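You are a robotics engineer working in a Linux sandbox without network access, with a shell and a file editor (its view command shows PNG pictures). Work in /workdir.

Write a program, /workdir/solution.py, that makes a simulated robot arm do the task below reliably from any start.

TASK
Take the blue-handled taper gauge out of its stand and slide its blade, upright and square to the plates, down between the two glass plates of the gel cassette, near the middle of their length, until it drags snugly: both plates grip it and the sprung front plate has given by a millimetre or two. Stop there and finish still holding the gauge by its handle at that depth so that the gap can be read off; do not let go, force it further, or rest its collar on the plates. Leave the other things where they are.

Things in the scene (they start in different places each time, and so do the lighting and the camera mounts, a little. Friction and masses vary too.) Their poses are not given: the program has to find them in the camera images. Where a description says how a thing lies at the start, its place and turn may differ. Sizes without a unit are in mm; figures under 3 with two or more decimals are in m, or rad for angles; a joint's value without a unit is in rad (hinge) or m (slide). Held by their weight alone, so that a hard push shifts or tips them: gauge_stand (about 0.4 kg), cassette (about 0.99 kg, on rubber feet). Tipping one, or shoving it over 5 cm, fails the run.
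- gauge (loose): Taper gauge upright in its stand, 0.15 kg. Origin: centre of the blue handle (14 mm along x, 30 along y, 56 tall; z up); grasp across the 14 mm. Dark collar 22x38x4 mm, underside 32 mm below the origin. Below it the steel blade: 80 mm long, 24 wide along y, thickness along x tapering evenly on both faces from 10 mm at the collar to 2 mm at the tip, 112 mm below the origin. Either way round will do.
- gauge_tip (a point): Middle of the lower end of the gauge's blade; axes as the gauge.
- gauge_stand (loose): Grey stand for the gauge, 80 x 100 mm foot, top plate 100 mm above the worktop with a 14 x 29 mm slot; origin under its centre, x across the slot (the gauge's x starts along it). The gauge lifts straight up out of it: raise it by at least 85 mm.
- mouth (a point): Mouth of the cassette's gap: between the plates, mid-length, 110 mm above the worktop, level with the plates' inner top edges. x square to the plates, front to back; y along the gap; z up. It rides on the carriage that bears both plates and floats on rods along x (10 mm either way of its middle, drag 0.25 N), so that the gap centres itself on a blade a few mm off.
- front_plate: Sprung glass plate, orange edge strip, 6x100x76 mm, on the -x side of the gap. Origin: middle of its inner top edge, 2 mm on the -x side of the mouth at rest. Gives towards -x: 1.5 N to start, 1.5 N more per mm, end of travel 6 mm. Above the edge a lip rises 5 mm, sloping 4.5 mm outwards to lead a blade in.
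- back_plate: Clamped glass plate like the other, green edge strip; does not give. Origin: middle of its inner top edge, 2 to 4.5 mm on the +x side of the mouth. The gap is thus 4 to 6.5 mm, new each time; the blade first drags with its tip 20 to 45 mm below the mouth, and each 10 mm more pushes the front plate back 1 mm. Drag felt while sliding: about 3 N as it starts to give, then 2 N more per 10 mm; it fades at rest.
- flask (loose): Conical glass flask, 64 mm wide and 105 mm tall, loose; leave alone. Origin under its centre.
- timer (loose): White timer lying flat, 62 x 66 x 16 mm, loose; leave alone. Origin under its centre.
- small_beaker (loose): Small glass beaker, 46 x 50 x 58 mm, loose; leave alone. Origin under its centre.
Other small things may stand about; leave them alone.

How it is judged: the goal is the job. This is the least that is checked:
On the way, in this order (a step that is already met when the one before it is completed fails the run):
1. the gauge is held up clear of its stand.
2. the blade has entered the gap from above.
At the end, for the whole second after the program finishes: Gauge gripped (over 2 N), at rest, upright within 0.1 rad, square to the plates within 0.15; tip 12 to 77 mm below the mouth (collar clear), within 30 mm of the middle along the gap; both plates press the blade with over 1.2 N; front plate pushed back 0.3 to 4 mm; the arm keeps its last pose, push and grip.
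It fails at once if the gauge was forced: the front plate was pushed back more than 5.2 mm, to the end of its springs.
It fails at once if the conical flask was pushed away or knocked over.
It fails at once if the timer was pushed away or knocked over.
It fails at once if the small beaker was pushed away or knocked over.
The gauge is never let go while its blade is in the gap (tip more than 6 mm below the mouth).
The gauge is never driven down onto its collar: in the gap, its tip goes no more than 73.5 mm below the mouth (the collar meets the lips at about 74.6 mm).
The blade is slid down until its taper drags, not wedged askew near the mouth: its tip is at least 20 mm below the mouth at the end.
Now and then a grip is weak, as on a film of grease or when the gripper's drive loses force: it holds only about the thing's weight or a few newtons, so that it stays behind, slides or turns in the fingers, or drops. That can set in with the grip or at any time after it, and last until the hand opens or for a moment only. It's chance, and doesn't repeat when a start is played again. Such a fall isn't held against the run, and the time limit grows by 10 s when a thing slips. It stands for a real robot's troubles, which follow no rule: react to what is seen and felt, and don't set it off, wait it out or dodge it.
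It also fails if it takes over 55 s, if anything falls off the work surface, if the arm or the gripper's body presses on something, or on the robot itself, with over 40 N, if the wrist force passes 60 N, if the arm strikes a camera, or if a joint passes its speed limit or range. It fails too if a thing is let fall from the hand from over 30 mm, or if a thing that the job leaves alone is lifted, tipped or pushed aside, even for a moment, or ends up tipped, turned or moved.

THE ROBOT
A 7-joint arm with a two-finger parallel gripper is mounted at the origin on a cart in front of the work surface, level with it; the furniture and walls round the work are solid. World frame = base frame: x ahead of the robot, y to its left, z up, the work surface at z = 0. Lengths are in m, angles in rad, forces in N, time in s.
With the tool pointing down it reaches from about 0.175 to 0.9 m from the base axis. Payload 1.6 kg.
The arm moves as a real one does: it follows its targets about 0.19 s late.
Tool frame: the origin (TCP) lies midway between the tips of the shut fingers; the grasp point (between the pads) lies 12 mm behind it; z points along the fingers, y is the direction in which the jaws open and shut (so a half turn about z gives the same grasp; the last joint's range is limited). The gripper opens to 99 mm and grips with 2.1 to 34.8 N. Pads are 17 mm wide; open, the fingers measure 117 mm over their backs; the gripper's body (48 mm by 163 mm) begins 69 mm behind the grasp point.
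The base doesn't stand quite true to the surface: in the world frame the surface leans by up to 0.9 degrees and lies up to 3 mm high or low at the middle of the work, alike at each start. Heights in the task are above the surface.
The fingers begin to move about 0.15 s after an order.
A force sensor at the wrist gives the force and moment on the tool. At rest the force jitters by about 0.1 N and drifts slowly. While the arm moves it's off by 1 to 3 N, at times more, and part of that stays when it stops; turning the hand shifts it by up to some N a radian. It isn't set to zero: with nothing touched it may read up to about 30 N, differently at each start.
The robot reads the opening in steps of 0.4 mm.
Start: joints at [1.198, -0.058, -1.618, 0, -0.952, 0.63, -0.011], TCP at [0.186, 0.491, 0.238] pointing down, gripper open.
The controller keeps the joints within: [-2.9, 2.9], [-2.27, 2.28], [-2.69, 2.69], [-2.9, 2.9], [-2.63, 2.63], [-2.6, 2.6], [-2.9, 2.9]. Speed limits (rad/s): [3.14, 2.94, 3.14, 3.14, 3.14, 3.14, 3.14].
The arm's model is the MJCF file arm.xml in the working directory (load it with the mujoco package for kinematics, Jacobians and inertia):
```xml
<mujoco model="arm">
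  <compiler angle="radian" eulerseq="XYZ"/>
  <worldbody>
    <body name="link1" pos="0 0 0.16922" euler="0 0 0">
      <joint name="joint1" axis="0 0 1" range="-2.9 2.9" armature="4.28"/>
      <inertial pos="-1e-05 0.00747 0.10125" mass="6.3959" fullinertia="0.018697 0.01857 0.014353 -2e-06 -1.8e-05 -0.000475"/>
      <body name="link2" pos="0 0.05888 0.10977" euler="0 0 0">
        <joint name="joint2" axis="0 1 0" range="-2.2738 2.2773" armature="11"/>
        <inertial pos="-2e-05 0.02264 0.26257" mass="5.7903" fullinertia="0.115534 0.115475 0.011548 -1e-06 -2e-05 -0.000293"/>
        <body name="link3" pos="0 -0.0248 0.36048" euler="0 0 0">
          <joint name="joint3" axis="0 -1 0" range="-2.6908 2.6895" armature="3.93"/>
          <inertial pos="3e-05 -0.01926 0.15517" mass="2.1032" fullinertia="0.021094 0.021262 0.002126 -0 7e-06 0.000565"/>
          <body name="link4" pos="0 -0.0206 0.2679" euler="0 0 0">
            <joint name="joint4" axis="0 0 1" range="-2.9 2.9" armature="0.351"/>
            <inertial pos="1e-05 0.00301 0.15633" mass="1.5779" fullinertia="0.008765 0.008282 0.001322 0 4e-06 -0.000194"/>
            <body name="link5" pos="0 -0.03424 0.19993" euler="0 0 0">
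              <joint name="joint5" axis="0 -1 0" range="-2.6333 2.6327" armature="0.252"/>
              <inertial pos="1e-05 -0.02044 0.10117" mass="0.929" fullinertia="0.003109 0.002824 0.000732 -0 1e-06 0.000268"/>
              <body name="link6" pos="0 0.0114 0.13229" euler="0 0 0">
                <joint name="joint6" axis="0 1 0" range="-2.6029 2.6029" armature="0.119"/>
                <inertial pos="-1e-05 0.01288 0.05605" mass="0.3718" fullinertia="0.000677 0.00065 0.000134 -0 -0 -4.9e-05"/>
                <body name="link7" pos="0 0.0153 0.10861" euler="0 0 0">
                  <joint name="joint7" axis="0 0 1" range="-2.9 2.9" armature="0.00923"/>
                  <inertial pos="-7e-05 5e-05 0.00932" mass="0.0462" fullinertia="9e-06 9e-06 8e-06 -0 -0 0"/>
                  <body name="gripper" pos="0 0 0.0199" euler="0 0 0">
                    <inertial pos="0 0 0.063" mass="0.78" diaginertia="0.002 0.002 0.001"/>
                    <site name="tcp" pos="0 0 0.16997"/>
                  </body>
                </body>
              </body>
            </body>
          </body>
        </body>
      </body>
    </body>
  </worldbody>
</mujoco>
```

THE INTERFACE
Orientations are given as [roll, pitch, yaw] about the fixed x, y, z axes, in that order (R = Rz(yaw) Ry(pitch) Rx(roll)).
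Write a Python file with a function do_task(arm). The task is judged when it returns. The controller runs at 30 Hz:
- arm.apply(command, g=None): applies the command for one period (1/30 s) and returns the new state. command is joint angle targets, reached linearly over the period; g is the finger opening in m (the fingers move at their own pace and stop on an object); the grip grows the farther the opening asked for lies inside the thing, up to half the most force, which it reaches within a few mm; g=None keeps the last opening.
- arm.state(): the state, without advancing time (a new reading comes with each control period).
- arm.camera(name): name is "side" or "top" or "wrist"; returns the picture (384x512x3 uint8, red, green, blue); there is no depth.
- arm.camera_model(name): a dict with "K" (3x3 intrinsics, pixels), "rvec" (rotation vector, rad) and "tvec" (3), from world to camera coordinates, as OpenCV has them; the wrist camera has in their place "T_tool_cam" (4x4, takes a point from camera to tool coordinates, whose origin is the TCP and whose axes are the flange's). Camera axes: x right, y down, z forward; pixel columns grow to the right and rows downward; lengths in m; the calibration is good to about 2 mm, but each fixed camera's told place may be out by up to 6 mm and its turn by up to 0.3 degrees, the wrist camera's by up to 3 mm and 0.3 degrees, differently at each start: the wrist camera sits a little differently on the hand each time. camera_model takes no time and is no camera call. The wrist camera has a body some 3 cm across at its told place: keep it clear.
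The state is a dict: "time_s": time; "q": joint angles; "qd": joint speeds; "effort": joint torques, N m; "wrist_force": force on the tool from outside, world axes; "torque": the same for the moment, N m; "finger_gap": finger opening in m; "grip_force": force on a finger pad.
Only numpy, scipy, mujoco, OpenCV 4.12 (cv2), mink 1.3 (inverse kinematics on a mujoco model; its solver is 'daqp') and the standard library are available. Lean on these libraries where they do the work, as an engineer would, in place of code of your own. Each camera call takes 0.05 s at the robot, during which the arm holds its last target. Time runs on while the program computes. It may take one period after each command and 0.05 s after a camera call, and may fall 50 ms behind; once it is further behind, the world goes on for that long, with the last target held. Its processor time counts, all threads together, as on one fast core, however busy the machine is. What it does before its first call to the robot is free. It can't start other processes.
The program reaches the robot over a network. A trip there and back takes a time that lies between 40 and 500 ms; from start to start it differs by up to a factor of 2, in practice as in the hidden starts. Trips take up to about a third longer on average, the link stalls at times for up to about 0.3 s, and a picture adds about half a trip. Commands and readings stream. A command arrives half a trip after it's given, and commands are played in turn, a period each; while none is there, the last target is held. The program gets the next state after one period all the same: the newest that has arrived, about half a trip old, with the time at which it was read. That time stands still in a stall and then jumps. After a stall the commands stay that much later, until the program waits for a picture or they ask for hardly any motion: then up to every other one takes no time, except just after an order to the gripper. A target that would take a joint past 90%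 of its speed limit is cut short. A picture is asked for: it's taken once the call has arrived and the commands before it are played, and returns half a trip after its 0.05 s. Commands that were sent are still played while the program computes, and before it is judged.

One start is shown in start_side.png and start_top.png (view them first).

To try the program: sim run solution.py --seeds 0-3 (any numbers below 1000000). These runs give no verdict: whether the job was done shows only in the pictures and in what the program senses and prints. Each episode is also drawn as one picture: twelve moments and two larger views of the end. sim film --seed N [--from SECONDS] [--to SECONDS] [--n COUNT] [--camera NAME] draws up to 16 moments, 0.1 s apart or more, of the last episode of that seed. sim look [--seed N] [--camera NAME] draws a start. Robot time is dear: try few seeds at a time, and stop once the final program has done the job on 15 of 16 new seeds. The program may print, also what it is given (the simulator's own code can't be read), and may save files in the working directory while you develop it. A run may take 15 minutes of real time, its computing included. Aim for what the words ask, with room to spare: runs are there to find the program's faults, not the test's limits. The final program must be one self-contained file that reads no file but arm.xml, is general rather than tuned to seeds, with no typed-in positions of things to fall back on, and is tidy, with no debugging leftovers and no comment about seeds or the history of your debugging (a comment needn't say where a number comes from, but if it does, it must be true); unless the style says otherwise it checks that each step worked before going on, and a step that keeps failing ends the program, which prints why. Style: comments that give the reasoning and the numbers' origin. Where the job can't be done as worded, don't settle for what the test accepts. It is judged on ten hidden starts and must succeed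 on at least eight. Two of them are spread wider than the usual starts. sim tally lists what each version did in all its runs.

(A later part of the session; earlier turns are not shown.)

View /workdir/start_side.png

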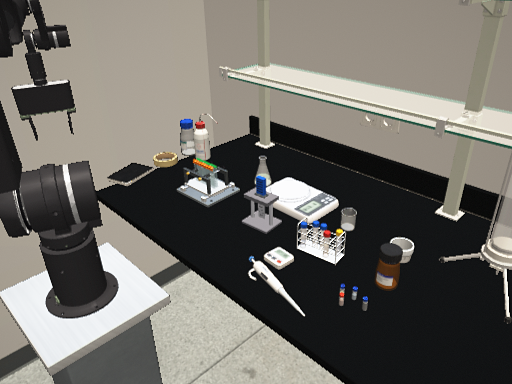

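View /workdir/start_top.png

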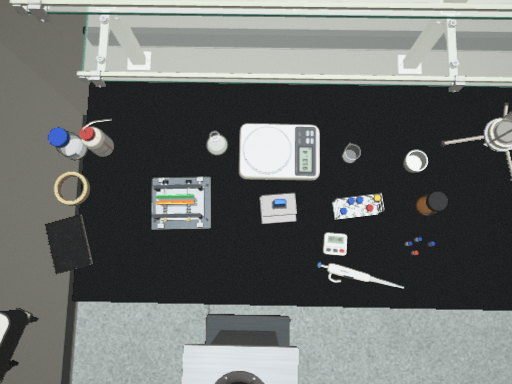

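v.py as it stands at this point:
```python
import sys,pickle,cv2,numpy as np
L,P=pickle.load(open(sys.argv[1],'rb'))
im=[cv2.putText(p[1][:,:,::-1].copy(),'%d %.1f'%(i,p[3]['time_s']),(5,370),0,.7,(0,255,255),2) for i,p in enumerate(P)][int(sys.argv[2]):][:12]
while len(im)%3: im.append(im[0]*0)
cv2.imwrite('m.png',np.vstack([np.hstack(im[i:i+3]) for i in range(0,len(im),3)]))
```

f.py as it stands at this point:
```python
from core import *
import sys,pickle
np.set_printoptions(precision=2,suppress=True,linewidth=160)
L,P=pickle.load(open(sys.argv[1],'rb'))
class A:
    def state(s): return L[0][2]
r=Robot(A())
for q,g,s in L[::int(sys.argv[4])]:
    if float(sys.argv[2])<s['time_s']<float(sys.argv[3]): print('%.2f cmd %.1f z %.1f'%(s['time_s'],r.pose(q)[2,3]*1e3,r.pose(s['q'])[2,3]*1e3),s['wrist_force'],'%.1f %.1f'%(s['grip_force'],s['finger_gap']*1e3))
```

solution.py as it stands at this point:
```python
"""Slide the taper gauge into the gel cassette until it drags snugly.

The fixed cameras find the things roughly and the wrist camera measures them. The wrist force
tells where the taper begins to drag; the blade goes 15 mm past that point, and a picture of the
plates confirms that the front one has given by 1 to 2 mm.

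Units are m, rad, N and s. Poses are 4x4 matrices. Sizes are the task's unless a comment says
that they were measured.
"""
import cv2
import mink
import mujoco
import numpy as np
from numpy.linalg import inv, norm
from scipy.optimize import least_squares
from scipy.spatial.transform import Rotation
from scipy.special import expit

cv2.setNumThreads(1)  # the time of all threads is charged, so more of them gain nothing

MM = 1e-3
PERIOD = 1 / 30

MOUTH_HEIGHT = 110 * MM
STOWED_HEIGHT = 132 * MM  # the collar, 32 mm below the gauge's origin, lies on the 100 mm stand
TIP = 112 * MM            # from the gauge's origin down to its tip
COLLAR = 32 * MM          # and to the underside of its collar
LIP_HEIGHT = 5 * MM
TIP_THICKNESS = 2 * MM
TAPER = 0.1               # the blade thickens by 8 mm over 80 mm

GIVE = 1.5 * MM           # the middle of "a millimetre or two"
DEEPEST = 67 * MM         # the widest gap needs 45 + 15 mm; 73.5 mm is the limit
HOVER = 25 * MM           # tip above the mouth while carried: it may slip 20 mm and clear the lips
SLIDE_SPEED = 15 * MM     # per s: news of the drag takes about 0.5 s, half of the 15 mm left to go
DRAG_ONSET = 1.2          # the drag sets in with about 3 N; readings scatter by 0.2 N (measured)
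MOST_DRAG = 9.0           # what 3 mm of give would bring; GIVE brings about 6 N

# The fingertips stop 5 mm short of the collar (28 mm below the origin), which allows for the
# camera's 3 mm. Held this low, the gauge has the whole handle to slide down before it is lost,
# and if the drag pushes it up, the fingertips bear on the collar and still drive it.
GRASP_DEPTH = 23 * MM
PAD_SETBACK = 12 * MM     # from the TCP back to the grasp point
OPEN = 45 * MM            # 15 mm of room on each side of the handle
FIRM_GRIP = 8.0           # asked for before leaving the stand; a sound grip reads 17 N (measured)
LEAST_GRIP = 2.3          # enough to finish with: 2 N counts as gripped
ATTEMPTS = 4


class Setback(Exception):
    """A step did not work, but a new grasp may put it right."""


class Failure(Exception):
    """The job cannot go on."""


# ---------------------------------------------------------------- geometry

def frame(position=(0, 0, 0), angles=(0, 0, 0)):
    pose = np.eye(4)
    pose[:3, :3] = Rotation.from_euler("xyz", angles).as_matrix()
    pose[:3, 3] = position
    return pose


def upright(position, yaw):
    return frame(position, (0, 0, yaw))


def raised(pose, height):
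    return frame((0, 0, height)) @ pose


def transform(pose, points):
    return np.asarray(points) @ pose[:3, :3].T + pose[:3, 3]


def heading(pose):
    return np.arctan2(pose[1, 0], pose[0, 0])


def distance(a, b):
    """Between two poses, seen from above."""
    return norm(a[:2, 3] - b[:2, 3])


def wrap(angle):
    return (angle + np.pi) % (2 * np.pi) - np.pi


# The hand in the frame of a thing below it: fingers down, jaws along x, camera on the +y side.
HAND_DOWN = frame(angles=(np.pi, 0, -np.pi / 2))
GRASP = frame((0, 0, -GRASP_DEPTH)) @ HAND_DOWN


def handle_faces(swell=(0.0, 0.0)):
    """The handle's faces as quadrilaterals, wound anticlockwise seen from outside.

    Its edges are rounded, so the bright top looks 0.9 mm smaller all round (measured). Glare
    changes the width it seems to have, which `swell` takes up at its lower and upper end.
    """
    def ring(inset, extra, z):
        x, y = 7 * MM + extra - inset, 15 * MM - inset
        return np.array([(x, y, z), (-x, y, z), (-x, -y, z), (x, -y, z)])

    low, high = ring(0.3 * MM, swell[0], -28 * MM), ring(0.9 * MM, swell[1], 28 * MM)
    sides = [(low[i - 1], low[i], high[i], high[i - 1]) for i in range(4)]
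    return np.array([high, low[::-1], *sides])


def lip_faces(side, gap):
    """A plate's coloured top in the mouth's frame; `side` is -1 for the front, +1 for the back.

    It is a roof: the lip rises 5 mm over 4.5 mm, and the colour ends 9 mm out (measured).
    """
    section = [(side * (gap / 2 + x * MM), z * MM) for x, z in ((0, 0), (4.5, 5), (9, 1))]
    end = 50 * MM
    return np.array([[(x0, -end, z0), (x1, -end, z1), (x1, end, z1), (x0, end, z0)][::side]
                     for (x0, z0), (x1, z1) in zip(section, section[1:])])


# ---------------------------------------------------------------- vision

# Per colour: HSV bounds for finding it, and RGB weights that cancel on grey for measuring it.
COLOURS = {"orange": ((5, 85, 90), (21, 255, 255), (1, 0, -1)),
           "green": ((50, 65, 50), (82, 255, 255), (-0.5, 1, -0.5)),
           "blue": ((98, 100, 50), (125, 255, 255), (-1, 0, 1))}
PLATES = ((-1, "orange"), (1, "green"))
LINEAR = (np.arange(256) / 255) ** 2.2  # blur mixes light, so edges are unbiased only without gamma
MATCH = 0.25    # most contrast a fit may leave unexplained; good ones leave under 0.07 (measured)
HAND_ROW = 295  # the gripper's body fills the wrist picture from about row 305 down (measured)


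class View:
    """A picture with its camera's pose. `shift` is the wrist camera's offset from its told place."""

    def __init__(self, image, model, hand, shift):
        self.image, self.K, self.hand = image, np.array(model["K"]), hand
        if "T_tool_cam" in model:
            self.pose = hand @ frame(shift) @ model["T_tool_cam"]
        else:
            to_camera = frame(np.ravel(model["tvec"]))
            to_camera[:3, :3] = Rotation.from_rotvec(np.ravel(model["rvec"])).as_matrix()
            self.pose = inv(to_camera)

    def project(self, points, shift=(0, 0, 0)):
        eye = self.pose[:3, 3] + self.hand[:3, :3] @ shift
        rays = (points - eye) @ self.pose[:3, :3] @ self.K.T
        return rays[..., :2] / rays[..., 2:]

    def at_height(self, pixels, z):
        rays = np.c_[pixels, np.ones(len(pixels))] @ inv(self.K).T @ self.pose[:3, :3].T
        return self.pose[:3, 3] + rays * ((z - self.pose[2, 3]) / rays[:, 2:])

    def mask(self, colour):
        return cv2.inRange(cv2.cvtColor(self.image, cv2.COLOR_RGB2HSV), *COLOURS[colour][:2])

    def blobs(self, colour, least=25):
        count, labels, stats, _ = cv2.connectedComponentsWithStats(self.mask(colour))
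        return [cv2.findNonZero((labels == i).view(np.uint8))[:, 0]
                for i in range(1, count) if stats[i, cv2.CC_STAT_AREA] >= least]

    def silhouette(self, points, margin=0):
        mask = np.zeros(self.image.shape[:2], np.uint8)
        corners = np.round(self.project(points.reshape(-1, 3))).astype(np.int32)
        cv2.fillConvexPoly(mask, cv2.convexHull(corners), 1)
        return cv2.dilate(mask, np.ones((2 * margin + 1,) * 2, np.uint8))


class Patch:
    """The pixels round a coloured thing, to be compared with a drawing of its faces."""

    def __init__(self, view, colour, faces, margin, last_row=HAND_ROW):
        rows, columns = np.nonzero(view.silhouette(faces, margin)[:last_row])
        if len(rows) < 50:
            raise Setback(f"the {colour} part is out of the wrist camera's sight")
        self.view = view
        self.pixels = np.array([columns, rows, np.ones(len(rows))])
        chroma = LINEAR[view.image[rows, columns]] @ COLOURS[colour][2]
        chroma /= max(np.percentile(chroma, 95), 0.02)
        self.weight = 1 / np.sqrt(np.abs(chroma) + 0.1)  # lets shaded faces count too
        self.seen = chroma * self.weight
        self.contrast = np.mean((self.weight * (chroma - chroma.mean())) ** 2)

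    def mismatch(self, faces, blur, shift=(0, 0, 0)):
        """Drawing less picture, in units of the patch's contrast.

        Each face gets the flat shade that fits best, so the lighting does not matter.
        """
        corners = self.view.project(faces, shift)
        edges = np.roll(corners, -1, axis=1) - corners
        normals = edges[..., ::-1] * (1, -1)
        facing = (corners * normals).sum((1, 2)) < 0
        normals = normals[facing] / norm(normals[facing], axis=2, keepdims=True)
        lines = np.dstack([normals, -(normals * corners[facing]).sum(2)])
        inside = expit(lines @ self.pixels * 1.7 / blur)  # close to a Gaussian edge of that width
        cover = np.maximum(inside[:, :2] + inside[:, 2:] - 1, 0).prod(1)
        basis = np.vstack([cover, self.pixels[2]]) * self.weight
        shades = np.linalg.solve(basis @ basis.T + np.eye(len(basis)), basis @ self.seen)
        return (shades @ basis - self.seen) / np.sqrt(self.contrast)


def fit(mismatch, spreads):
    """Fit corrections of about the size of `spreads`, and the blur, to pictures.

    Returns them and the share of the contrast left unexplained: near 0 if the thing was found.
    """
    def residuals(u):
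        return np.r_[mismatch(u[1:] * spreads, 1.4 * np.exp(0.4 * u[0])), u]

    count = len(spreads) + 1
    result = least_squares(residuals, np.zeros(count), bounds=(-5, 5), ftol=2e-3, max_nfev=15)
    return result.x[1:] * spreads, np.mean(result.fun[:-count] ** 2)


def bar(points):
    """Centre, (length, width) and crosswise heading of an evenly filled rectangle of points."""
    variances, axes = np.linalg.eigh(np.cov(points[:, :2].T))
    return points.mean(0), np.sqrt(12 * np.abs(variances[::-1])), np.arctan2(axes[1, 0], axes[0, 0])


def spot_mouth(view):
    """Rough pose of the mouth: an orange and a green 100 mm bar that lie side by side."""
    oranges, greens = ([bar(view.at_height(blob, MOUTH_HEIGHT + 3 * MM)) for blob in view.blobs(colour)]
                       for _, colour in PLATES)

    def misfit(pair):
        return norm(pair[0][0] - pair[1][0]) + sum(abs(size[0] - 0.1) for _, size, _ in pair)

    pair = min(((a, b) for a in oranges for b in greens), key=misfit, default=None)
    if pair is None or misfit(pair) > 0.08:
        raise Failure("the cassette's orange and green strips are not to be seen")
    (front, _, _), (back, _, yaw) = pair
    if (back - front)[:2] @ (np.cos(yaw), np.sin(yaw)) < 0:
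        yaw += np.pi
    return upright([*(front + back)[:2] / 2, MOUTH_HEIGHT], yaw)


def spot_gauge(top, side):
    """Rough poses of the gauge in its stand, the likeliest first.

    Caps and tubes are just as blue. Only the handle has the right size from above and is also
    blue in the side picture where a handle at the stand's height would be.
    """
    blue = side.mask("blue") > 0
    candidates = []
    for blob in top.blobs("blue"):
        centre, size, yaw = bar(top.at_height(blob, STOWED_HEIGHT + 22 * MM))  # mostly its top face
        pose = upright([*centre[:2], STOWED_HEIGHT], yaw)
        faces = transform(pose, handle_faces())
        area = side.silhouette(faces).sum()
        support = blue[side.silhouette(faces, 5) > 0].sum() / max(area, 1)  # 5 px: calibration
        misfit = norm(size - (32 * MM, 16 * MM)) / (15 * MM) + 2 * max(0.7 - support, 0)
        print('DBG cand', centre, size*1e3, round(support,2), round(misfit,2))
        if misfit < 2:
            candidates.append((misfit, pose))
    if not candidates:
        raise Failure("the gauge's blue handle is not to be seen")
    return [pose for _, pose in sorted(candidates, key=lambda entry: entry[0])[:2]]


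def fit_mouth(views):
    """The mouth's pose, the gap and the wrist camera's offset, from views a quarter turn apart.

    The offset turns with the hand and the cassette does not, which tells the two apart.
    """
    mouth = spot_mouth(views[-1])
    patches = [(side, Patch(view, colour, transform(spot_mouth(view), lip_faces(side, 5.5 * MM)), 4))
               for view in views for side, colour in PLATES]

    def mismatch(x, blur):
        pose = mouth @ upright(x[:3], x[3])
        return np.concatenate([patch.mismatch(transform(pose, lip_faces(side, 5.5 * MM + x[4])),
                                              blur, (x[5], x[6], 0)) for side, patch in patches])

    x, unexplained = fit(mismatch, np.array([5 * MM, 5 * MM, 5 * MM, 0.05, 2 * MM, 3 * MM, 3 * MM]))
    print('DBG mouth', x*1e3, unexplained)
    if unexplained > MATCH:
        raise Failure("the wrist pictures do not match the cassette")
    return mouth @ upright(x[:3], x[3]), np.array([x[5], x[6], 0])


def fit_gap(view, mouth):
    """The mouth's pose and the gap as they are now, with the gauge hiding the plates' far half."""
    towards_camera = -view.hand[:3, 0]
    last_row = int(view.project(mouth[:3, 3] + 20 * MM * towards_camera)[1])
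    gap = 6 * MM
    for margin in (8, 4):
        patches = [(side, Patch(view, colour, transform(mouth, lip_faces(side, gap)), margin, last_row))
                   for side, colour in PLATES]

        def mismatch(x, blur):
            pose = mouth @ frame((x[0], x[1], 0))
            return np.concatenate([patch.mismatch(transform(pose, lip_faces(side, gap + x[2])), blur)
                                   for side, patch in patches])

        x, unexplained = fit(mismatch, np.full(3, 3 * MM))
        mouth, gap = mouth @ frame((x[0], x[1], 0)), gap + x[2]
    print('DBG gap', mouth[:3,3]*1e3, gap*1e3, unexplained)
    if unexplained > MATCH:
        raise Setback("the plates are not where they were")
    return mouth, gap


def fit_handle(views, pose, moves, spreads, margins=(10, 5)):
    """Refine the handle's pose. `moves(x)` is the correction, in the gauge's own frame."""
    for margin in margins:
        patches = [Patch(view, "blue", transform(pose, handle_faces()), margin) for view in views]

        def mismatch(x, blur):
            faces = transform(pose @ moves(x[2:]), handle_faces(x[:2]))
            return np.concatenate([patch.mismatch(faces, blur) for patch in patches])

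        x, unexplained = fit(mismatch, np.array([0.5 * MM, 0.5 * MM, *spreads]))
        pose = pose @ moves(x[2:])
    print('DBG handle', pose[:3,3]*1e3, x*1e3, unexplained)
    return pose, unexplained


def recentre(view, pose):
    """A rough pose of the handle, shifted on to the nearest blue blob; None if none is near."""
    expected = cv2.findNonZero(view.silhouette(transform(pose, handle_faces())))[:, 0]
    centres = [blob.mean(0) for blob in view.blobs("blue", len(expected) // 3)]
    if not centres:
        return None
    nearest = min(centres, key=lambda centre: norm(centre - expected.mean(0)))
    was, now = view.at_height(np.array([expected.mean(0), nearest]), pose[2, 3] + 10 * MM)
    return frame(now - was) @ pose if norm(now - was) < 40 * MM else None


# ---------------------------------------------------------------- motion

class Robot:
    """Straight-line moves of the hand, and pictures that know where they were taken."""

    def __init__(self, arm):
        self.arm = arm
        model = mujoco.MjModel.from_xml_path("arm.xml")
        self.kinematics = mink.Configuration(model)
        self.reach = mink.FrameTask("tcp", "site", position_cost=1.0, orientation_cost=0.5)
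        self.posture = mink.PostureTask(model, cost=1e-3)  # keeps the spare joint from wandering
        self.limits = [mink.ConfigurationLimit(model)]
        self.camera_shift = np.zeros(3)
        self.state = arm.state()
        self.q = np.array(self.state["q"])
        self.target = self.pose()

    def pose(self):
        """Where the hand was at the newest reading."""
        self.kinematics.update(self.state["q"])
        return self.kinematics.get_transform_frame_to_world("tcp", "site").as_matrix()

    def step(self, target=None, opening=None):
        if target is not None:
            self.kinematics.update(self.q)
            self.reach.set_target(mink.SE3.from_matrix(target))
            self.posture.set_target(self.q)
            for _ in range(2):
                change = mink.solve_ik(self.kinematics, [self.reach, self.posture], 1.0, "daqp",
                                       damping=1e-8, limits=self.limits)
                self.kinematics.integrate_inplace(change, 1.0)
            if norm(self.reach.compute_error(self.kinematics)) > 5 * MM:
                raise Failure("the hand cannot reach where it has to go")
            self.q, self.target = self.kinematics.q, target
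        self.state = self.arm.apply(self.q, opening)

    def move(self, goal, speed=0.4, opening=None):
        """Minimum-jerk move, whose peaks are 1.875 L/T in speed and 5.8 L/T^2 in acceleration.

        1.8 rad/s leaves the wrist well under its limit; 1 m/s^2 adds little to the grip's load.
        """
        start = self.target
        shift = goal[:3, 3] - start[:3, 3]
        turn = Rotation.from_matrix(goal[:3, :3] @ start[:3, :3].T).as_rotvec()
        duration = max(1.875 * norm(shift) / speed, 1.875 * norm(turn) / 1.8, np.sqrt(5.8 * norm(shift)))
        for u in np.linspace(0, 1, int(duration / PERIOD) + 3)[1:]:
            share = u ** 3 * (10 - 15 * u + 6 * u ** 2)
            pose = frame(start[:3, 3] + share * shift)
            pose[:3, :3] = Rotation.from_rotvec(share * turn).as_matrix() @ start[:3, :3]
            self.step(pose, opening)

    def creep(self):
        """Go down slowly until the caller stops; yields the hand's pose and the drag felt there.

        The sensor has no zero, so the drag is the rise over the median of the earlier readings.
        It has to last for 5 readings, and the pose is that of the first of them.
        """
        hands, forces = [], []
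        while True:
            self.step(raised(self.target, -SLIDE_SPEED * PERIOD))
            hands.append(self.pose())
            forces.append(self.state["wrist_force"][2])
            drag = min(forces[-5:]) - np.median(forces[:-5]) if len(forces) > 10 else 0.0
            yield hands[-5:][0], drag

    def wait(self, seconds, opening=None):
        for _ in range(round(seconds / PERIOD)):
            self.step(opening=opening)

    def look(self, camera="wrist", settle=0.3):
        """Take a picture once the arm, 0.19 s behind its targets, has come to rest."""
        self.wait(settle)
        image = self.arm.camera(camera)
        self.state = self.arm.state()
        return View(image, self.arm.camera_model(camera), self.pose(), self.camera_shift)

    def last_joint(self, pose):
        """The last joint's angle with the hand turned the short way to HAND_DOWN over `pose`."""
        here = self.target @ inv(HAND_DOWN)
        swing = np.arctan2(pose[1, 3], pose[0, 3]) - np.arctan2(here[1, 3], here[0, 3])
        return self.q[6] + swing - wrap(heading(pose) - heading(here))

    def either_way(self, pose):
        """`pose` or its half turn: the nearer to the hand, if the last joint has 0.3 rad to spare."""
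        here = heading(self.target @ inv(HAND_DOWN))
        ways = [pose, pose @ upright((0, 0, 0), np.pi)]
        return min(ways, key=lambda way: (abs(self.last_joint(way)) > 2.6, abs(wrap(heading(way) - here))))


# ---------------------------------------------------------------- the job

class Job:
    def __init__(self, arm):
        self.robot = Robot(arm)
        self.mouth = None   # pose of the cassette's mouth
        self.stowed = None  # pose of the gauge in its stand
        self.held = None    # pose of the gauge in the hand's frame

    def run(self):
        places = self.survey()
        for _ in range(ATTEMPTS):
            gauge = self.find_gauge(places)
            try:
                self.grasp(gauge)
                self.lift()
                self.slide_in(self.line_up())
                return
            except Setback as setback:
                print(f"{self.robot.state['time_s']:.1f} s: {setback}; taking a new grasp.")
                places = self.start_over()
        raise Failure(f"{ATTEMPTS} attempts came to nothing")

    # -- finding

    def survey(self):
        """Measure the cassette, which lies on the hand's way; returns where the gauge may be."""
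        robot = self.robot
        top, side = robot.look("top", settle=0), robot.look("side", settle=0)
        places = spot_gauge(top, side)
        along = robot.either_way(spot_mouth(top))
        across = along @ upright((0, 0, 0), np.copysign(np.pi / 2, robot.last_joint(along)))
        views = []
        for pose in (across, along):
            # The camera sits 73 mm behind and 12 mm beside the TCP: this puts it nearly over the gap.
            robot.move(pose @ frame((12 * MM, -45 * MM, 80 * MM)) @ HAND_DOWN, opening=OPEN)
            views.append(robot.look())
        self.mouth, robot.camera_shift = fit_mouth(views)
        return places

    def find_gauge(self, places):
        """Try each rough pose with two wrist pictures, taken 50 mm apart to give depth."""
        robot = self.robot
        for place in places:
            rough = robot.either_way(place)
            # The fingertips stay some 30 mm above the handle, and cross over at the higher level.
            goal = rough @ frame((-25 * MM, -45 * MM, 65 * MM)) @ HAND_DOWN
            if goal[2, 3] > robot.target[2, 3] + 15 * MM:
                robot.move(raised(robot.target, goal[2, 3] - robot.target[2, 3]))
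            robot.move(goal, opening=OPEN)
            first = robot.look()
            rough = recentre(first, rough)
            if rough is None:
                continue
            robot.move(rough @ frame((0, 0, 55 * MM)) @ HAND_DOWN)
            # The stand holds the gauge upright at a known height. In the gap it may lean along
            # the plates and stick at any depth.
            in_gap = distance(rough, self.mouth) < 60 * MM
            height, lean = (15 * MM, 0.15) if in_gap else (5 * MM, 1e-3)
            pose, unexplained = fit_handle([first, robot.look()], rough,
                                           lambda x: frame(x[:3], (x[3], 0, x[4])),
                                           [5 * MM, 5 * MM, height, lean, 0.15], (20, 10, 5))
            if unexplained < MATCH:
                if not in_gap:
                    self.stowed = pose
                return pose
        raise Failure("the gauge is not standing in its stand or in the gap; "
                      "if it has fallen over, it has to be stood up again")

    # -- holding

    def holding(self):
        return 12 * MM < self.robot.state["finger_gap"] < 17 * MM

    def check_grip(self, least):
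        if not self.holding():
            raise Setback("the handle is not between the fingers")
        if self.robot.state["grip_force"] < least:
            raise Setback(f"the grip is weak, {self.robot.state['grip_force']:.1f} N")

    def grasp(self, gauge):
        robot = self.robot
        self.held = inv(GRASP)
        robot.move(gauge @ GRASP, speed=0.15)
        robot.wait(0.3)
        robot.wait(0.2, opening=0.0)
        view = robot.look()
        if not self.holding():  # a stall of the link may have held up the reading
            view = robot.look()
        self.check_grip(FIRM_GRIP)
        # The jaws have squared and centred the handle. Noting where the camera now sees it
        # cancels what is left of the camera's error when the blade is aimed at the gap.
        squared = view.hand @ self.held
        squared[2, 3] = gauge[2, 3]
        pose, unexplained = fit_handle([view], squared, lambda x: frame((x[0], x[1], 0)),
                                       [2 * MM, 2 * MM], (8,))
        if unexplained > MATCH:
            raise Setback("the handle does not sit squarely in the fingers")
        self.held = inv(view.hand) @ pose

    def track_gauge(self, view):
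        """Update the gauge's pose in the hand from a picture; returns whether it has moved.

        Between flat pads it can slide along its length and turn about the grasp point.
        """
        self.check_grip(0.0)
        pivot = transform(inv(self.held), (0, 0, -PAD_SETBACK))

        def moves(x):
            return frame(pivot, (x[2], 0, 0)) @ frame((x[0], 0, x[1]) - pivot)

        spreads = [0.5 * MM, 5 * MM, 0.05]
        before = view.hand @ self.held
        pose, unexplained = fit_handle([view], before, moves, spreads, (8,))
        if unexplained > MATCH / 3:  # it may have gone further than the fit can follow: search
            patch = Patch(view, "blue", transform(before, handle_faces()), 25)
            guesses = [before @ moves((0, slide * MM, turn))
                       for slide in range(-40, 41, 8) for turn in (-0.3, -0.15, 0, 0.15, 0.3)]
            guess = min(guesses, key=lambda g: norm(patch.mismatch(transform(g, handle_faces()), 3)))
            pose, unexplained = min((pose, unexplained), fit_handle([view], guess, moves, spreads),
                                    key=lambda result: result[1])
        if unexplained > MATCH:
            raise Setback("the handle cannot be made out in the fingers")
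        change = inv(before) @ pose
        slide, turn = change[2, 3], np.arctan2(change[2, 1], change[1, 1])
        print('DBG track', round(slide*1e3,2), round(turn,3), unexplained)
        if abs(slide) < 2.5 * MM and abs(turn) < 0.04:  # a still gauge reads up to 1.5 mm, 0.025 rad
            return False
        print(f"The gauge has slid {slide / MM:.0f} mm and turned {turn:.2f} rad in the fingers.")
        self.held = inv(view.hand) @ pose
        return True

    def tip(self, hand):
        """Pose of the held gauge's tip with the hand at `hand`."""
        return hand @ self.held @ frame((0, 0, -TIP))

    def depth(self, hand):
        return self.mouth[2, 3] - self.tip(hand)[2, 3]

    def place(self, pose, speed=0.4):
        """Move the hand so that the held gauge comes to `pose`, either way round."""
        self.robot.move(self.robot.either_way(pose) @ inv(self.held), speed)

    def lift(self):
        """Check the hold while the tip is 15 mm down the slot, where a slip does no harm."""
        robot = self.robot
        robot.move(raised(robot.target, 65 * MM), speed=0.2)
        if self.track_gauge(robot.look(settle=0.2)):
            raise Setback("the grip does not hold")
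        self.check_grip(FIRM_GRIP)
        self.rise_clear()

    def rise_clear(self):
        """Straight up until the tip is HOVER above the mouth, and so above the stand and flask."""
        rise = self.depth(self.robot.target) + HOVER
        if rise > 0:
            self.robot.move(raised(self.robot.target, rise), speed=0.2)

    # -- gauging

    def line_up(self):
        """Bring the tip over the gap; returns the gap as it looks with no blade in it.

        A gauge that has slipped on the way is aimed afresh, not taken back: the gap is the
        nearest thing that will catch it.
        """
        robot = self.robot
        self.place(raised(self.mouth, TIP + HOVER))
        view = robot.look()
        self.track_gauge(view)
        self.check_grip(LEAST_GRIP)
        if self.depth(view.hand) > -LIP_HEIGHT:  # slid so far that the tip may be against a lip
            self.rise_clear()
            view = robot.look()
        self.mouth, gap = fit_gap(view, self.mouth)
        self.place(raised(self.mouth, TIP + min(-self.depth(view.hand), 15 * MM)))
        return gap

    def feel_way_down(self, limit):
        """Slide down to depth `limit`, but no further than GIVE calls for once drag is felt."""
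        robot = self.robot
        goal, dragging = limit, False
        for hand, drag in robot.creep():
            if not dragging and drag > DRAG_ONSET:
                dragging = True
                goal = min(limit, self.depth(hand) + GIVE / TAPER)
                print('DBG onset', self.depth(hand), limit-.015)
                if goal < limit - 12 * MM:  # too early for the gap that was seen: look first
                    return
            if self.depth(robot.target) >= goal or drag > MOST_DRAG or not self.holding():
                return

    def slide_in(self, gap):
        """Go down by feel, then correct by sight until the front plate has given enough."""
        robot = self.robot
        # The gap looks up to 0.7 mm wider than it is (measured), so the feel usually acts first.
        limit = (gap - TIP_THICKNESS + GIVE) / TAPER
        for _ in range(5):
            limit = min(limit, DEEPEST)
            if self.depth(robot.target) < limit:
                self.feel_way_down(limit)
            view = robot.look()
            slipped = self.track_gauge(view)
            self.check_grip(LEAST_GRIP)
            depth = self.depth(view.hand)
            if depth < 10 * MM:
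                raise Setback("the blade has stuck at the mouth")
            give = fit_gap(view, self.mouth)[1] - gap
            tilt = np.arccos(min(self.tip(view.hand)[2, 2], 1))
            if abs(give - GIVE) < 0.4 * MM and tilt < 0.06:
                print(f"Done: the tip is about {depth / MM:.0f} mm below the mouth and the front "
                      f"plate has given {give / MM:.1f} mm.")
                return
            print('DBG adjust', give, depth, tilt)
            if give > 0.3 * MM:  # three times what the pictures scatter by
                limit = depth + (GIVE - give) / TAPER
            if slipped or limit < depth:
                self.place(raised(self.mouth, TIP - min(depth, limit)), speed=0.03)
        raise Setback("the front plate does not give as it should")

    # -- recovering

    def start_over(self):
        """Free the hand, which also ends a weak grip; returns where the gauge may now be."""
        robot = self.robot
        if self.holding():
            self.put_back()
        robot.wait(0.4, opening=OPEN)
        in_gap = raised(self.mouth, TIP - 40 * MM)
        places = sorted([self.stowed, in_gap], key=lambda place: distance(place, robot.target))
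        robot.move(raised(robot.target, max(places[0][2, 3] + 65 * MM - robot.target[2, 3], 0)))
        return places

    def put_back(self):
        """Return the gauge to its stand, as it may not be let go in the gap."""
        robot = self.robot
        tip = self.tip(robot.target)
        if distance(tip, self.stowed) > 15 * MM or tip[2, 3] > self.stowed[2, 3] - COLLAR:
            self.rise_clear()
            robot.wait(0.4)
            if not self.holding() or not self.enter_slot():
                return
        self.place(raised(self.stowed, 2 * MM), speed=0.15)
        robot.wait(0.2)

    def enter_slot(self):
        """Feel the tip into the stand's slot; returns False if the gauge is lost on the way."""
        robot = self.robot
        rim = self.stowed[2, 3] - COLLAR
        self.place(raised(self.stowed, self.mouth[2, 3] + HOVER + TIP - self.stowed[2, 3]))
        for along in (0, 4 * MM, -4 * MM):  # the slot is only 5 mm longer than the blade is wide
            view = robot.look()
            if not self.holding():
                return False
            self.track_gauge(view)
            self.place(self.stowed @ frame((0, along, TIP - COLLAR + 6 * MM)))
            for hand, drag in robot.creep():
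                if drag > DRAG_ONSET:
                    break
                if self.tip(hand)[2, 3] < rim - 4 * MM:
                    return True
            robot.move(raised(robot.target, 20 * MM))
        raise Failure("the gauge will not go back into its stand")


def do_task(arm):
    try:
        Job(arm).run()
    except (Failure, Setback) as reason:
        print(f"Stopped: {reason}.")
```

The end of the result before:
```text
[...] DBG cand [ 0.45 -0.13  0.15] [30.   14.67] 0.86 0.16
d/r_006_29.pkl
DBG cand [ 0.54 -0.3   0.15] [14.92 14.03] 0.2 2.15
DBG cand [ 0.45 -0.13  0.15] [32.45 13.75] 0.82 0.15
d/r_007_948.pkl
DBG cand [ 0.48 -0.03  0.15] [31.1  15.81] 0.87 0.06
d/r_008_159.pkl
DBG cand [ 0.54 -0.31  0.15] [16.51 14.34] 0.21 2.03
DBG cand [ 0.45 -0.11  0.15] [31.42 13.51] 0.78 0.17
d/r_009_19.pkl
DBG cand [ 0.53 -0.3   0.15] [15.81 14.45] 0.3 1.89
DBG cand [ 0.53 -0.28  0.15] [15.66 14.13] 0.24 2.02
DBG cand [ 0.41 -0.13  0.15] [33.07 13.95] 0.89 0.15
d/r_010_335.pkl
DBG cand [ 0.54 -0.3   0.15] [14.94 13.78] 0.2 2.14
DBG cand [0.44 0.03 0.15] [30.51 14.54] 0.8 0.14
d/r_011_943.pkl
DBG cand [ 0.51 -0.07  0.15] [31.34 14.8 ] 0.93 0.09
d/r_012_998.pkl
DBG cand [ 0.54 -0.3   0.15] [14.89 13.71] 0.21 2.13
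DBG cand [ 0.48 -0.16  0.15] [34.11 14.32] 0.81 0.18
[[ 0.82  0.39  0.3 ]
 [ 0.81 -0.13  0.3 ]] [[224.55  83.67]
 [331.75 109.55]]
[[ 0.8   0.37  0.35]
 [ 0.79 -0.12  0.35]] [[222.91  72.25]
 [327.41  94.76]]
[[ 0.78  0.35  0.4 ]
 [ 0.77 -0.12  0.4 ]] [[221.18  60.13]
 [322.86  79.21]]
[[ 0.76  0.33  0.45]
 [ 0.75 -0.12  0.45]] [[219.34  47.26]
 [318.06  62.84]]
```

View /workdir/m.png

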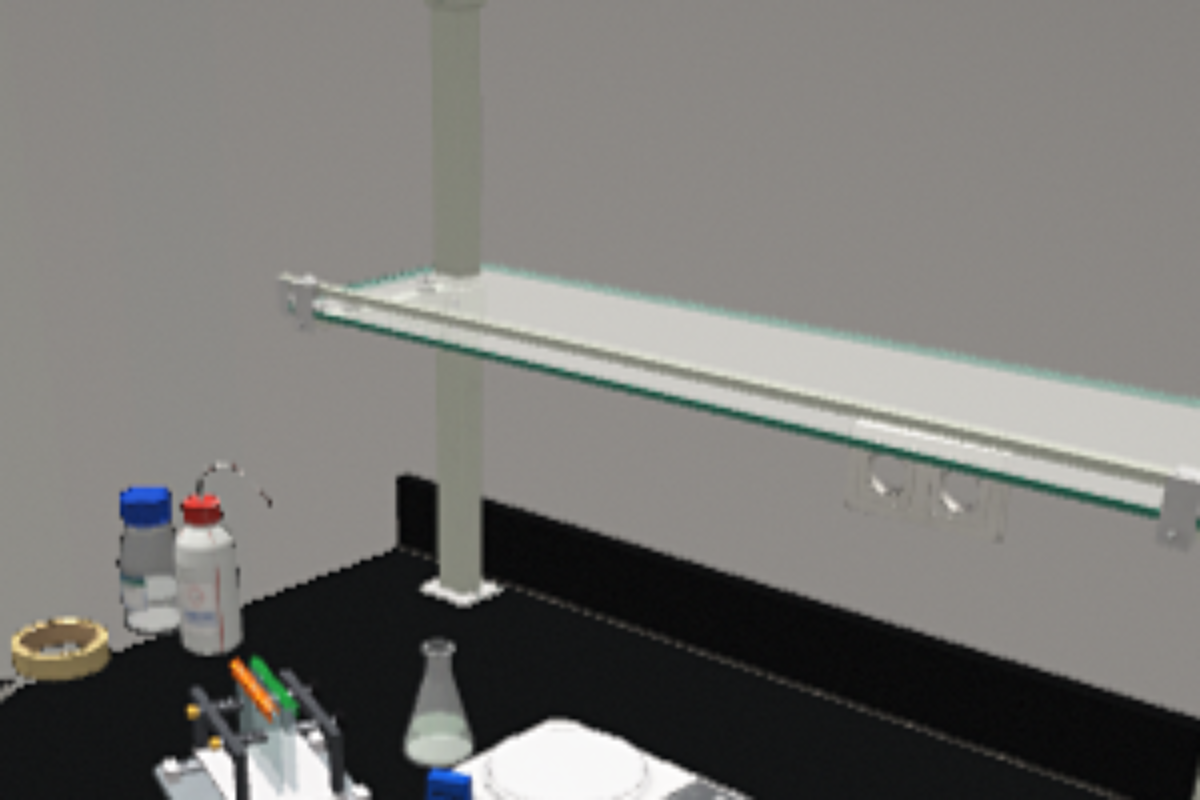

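```bash
cd /workdir; sed -i 's/if misfit < 2:/if misfit < 1.5:/; /DBG cand/d' solution.py
cat > fault.py <<'E'

# fault injection: FAULT=(method, delay_steps, duration_steps or None, opening, fake_grip)
_on={'n':None,'used':False}
_m=getattr(Job,FAULT[0])
def _w(self,*a):
    if not _on['used']: _on['n']=-FAULT[1];_on['used']=True
    return _m(self,*a)
setattr(Job,FAULT[0],_w)
_ap=_Rec.apply;_st=_Rec.state
def _fake(s):
    if _on['n'] is not None and _on['n']>0 and FAULT[4]: s=dict(s,grip_force=FAULT[4])
    return s
def _apply(s,q,g=None):
    if _on['n'] is not None:
        _on['n']+=1
        if g is not None and g>.02: _on['n']=None
        elif _on['n']>0:
            if FAULT[2] and _on['n']>FAULT[2]: g=0.;_on['n']=None
            else: g=FAULT[3]
    return _fake(_ap(s,q,g))
_Rec.apply=_apply;_Rec.state=lambda s:_fake(_st(s))
E
cat > mk.sh <<'E'
(cat solution.py rec.py; echo "FAULT=$2"; cat fault.py) > dev_$1.py; sim run dev_$1.py --seeds $3 | grep -v "DBG mouth\|DBG handle\|printed\|^1 run" > log_$1.txt
E
sh mk.sh a "('lift',8,8,.02,None)" 20
sh mk.sh b "('line_up',20,None,0.,1.5)" 21
sh mk.sh c "('feel_way_down',30,10,.02,None)" 22
sh mk.sh d "('feel_way_down',30,None,.0137,None)" 23; tail -n 40 log_?.txt
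```

```text
==> log_a.txt <==
seed 20: ran (28.32 s, 0.72 s of it while the program computed)
  peaks (forces smoothed over 0.04 s; joint_speed as a share of its limit): {'wrist_N': 3.91, 'joint_speed': 0.57}
    12.4 s: the handle is not between the fingers; taking a new grasp.
    DBG track -1.11 0.017 0.006534738484622379
    DBG track -1.08 0.015 0.020856406603575683
    DBG gap [437.67 198.39 116.24] 4.971952799023543 0.010298759987649002
    DBG onset 0.027148694004701296 0.02971952799023543
    DBG track -1.08 0.015 0.023280436862217604
    DBG gap [437.36 197.9  116.24] 6.302018681589711 0.012657931623077738
    Done: the tip is about 42 mm below the mouth and the front plate has given 1.3 mm.
    d/r_013_458.pkl
seed 20 drawn, picture: /workdir/pics/film_16_20.png

==> log_b.txt <==
seed 21: ran (36.51 s, 0.53 s of it while the program computed)
  peaks (forces smoothed over 0.04 s; joint_speed as a share of its limit): {'wrist_N': 3.57, 'joint_speed': 0.57}
    DBG track -1.14 0.016 0.008008400972255128
    DBG track -1.04 0.013 0.026523592526965813
    14.5 s: the grip is weak, 1.5 N; taking a new grasp.
    DBG track -1.12 0.016 0.007404700791291771
    DBG track -1.14 0.016 0.007891337330539731
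    DBG track -1.07 0.013 0.026587771076817122
    DBG gap [510.04 133.71 114.82] 7.064897129842698 0.0077268494363330106
    DBG onset 0.04830170676401581 0.050648971298426965
    DBG track -1.01 0.011 0.026738904252059287
    DBG gap [510.06 133.04 114.82] 8.506092168222228 0.009582832358518097
    Done: the tip is about 63 mm below the mouth and the front plate has given 1.4 mm.
    d/r_014_42.pkl
seed 21 drawn, picture: /workdir/pics/film_17_21.png

==> log_c.txt <==
seed 22: ran (51.93 s, 1.21 s of it while the program computed)
  peaks (forces smoothed over 0.04 s; joint_speed as a share of its limit): {'wrist_N': 7.4, 'joint_speed': 0.56}
    DBG track -0.16 0.002 0.00900843725232661
    DBG track 0.01 -0.006 0.030524404174591766
    DBG gap [593.3  215.71 114.37] 7.1583508805154965 0.00571008738540007
    19.4 s: the handle is not between the fingers; taking a new grasp.
    27.1 s: the handle is not between the fingers; taking a new grasp.
    34.3 s: the handle is not between the fingers; taking a new grasp.
    DBG track 1.64 -0.026 0.035647190617902745
    DBG track 1.73 -0.027 0.014802960022087891
    DBG gap [599.05 215.56 114.37] 7.163072222810092 0.010679715099185123
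    DBG onset 0.05052286735452295 0.05163072222810092
    DBG track 1.43 -0.02 0.04093653518512397
    DBG gap [599.5  215.68 114.37] 8.484659443592115 0.01086626610804531
    Done: the tip is about 66 mm below the mouth and the front plate has given 1.3 mm.
    d/r_015_511.pkl
seed 22 drawn, picture: /workdir/pics/film_18_22.png

==> log_d.txt <==
seed 23: ran (24.57 s, 0.5 s of it while the program computed)
  peaks (forces smoothed over 0.04 s; joint_speed as a share of its limit): {'wrist_N': 3.28, 'joint_speed': 0.56}
    DBG track -0.19 -0.016 0.0060926206033183545
    DBG track -0.09 -0.014 0.015177864347508568
    DBG gap [531.15 267.78 117.87] 6.727366364546095 0.008959330820835918
    DBG onset 0.04597891783507793 0.04727366364546094
    DBG track -0.07 -0.012 0.016290482689484943
    DBG gap [530.87 267.69 117.87] 8.224735859593553 0.012097082034655838
    Done: the tip is about 61 mm below the mouth and the front plate has given 1.5 mm.
    d/r_016_541.pkl
seed 23 drawn, picture: /workdir/pics/film_19_23.png
```

```bash
cd /workdir; python v.py d/r_015* 8; python f.py d/r_015* 16.5 36 6; python f.py d/r_016* 17 36 20
```

View /workdir/m.png

```text
17.07 cmd 222.5 z 228.6 [ -3.04  -8.56 -15.91] 17.4 13.7
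17.27 cmd 217.6 z 228.5 [ -2.87  -8.65 -15.64] 17.4 13.7
17.48 cmd 214.6 z 223.7 [ -2.85  -8.54 -16.29] 17.4 13.7
17.67 cmd 211.6 z 217.9 [ -2.28  -8.79 -15.84] 17.4 13.7
17.84 cmd 208.6 z 215.5 [ -3.2   -8.84 -15.53] 17.4 13.7
18.07 cmd 205.6 z 211.9 [ -3.11  -8.67 -15.82] 17.4 13.7
18.27 cmd 202.6 z 208.8 [ -3.05  -8.58 -15.76] 17.4 13.7
18.48 cmd 199.6 z 205.9 [ -2.54  -8.55 -15.79] 17.4 13.7
18.68 cmd 197.1 z 203.1 [ -2.58  -8.74 -13.64] 0.0 18.7
18.86 cmd 197.1 z 200.6 [ -3.06  -8.62 -13.95] 0.0 19.8
19.57 cmd 197.1 z 197.1 [ -2.78  -8.54 -13.91] 0.0 0.4
19.76 cmd 197.1 z 197.1 [ -2.65  -8.66 -14.04] 0.0 0.4
19.93 cmd 201.2 z 197.1 [ -2.96  -8.45 -13.82] 0.0 29.7
20.15 cmd 229.8 z 197.1 [ -2.84  -8.72 -13.8 ] 0.0 45.0
20.37 cmd 250.7 z 201.5 [ -2.53  -8.75 -14.64] 0.0 45.0
20.57 cmd 251.4 z 229.4 [ -2.85  -8.56 -14.12] 0.0 45.0
20.71 cmd 251.4 z 245.1 [ -2.61  -8.48 -13.71] 0.0 45.0
20.97 cmd 251.4 z 250.2 [ -3.28  -8.7  -13.84] 0.0 45.0
21.17 cmd 251.4 z 250.6 [ -2.44  -8.35 -14.14] 0.0 45.0
21.74 cmd 251.4 z 251.0 [ -2.63  -8.53 -13.74] 0.0 45.0
21.93 cmd 248.7 z 250.9 [ -2.4   -8.71 -14.04] 0.0 45.0
22.13 cmd 243.2 z 251.0 [ -2.91  -8.87 -13.81] 0.0 45.0
22.34 cmd 241.4 z 248.9 [ -2.93  -9.24 -13.55] 0.0 45.0
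22.54 cmd 241.4 z 242.6 [ -3.18  -8.69 -14.17] 0.0 45.0
23.32 cmd 241.0 z 241.5 [ -2.73  -8.78 -13.94] 0.0 45.0
23.52 cmd 234.4 z 241.4 [ -3.01  -8.82 -13.99] 0.0 45.0
23.73 cmd 216.3 z 241.1 [ -2.68  -8.95 -13.98] 0.0 45.0
23.93 cmd 189.6 z 233.9 [ -2.57  -8.79 -13.36] 0.0 45.0
24.12 cmd 161.4 z 215.8 [ -3.13  -8.67 -13.84] 0.0 45.0
24.33 cmd 139.9 z 189.7 [ -2.63  -8.65 -14.16] 0.0 45.0
24.52 cmd 129.5 z 163.7 [ -2.88  -8.3  -14.39] 0.0 45.0
24.73 cmd 128.1 z 142.3 [ -2.99  -8.2  -13.66] 0.0 45.0
24.93 cmd 128.1 z 131.3 [ -2.76  -8.44 -14.06] 0.0 45.0
25.12 cmd 128.1 z 129.2 [ -3.18  -8.7  -13.78] 0.0 45.0
25.32 cmd 128.1 z 128.7 [ -2.99  -8.91 -13.96] 0.0 45.0
25.91 cmd 128.2 z 128.3 [ -2.89  -8.55 -12.63] 13.7 14.1
26.11 cmd 143.4 z 128.3 [ -2.75  -8.57 -12.63] 13.7 14.1
26.32 cmd 177.8 z 128.5 [ -1.7   -7.85 -15.41] 13.7 14.1
26.51 cmd 193.1 z 142.8 [ -3.32  -8.56 -16.09] 13.7 14.1
26.71 cmd 193.1 z 175.4 [ -2.53  -8.18 -14.75] 13.8 13.7
27.28 cmd 193.1 z 192.6 [ -2.98  -8.63 -14.06] 0.0 0.4
27.48 cmd 193.1 z 192.8 [ -2.94  -8.79 -13.83] 0.0 2.3
27.65 cmd 200.0 z 192.9 [ -3.03  -8.9  -14.24] 0.0 38.5
27.87 cmd 230.7 z 193.0 [ -2.78  -8.65 -14.03] 0.0 45.0
28.07 cmd 250.8 z 200.3 [ -3.02  -8.24 -14.18] 0.0 45.0
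28.27 cmd 251.4 z 229.1 [ -2.94  -8.39 -13.76] 0.0 45.0
28.48 cmd 251.4 z 248.5 [ -3.03  -8.43 -13.35] 0.0 45.0
28.60 cmd 251.4 z 249.8 [ -2.32  -8.43 -14.39] 0.0 45.0
28.87 cmd 251.4 z 251.5 [ -2.52  -9.19 -14.01] 0.0 45.0
29.40 cmd 251.4 z 251.1 [ -2.77  -8.99 -13.97] 0.0 45.0
29.62 cmd 248.7 z 251.1 [ -2.77  -8.85 -14.01] 0.0 45.0
29.70 cmd 243.2 z 251.2 [ -2.71  -8.74 -13.8 ] 0.0 45.0
30.03 cmd 241.4 z 249.1 [ -3.16  -9.45 -13.15] 0.0 45.0
30.23 cmd 241.4 z 245.8 [ -3.11  -9.26 -13.6 ] 0.0 45.0
31.00 cmd 241.1 z 241.7 [ -3.01  -8.72 -13.65] 0.0 45.0
31.21 cmd 235.0 z 241.4 [ -2.9   -8.91 -13.72] 0.0 45.0
31.40 cmd 218.0 z 241.2 [ -2.85  -8.88 -13.93] 0.0 45.0
31.60 cmd 192.3 z 235.5 [ -2.62  -8.82 -13.2 ] 0.0 45.0
31.81 cmd 164.1 z 218.4 [ -2.93  -8.85 -13.6 ] 0.0 45.0
32.01 cmd 140.7 z 193.6 [ -2.96  -9.12 -13.91] 0.0 45.0
32.19 cmd 127.5 z 168.4 [ -2.64  -9.02 -13.27] 0.0 45.0
32.41 cmd 124.3 z 143.2 [ -2.44  -8.98 -14.13] 0.0 45.0
32.60 cmd 124.2 z 130.0 [ -2.85  -9.06 -14.02] 0.0 45.0
32.80 cmd 124.2 z 125.6 [ -2.99  -8.83 -13.77] 0.0 45.0
33.02 cmd 124.2 z 124.9 [ -2.89  -8.73 -13.68] 0.0 45.0
33.20 cmd 124.2 z 124.5 [ -3.12  -8.8  -13.62] 0.0 32.4
33.81 cmd 124.2 z 124.3 [ -2.85  -8.96 -13.19] 17.4 21.3
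34.41 cmd 124.2 z 124.3 [ -2.91  -9.08 -12.6 ] 17.4 21.3
34.58 cmd 124.2 z 124.3 [ -2.94  -9.2  -12.38] 17.4 21.3
34.80 cmd 124.7 z 124.2 [ -2.57  -8.93 -14.02] 0.0 38.5
35.00 cmd 144.4 z 124.1 [ -2.61  -8.8  -13.65] 0.0 45.0
35.21 cmd 192.2 z 125.1 [ -2.65  -8.81 -14.34] 0.0 45.0
35.41 cmd 236.9 z 147.4 [ -2.75  -8.59 -15.36] 0.0 45.0
35.61 cmd 251.3 z 194.5 [ -3.37  -8.08 -14.04] 0.0 45.0
35.81 cmd 251.4 z 234.4 [ -2.61  -8.42 -14.11] 0.0 45.0
35.99 cmd 251.4 z 247.3 [ -2.79  -8.89 -13.39] 0.0 45.0
17.12 cmd 231.3 z 232.2 [-10.14   6.39  -2.67] 17.4 13.7
17.76 cmd 215.5 z 222.6 [-10.39   6.44  -3.16] 17.4 13.7
18.43 cmd 205.5 z 212.3 [-10.44   6.68  -2.84] 17.4 13.7
19.12 cmd 195.5 z 202.0 [-10.07   6.23  -2.86] 10.4 14.1
19.79 cmd 185.5 z 191.9 [-10.13   6.55  -2.93] 10.4 14.1
20.46 cmd 175.5 z 181.9 [-10.1    6.62  -2.71] 10.4 14.1
21.12 cmd 165.5 z 171.9 [-10.29   6.47  -2.57] 10.4 14.1
21.79 cmd 155.5 z 162.0 [-9.83  6.4  -2.74] 10.4 14.1
22.46 cmd 146.0 z 152.3 [-10.5    6.75   0.53] 10.4 14.1
```

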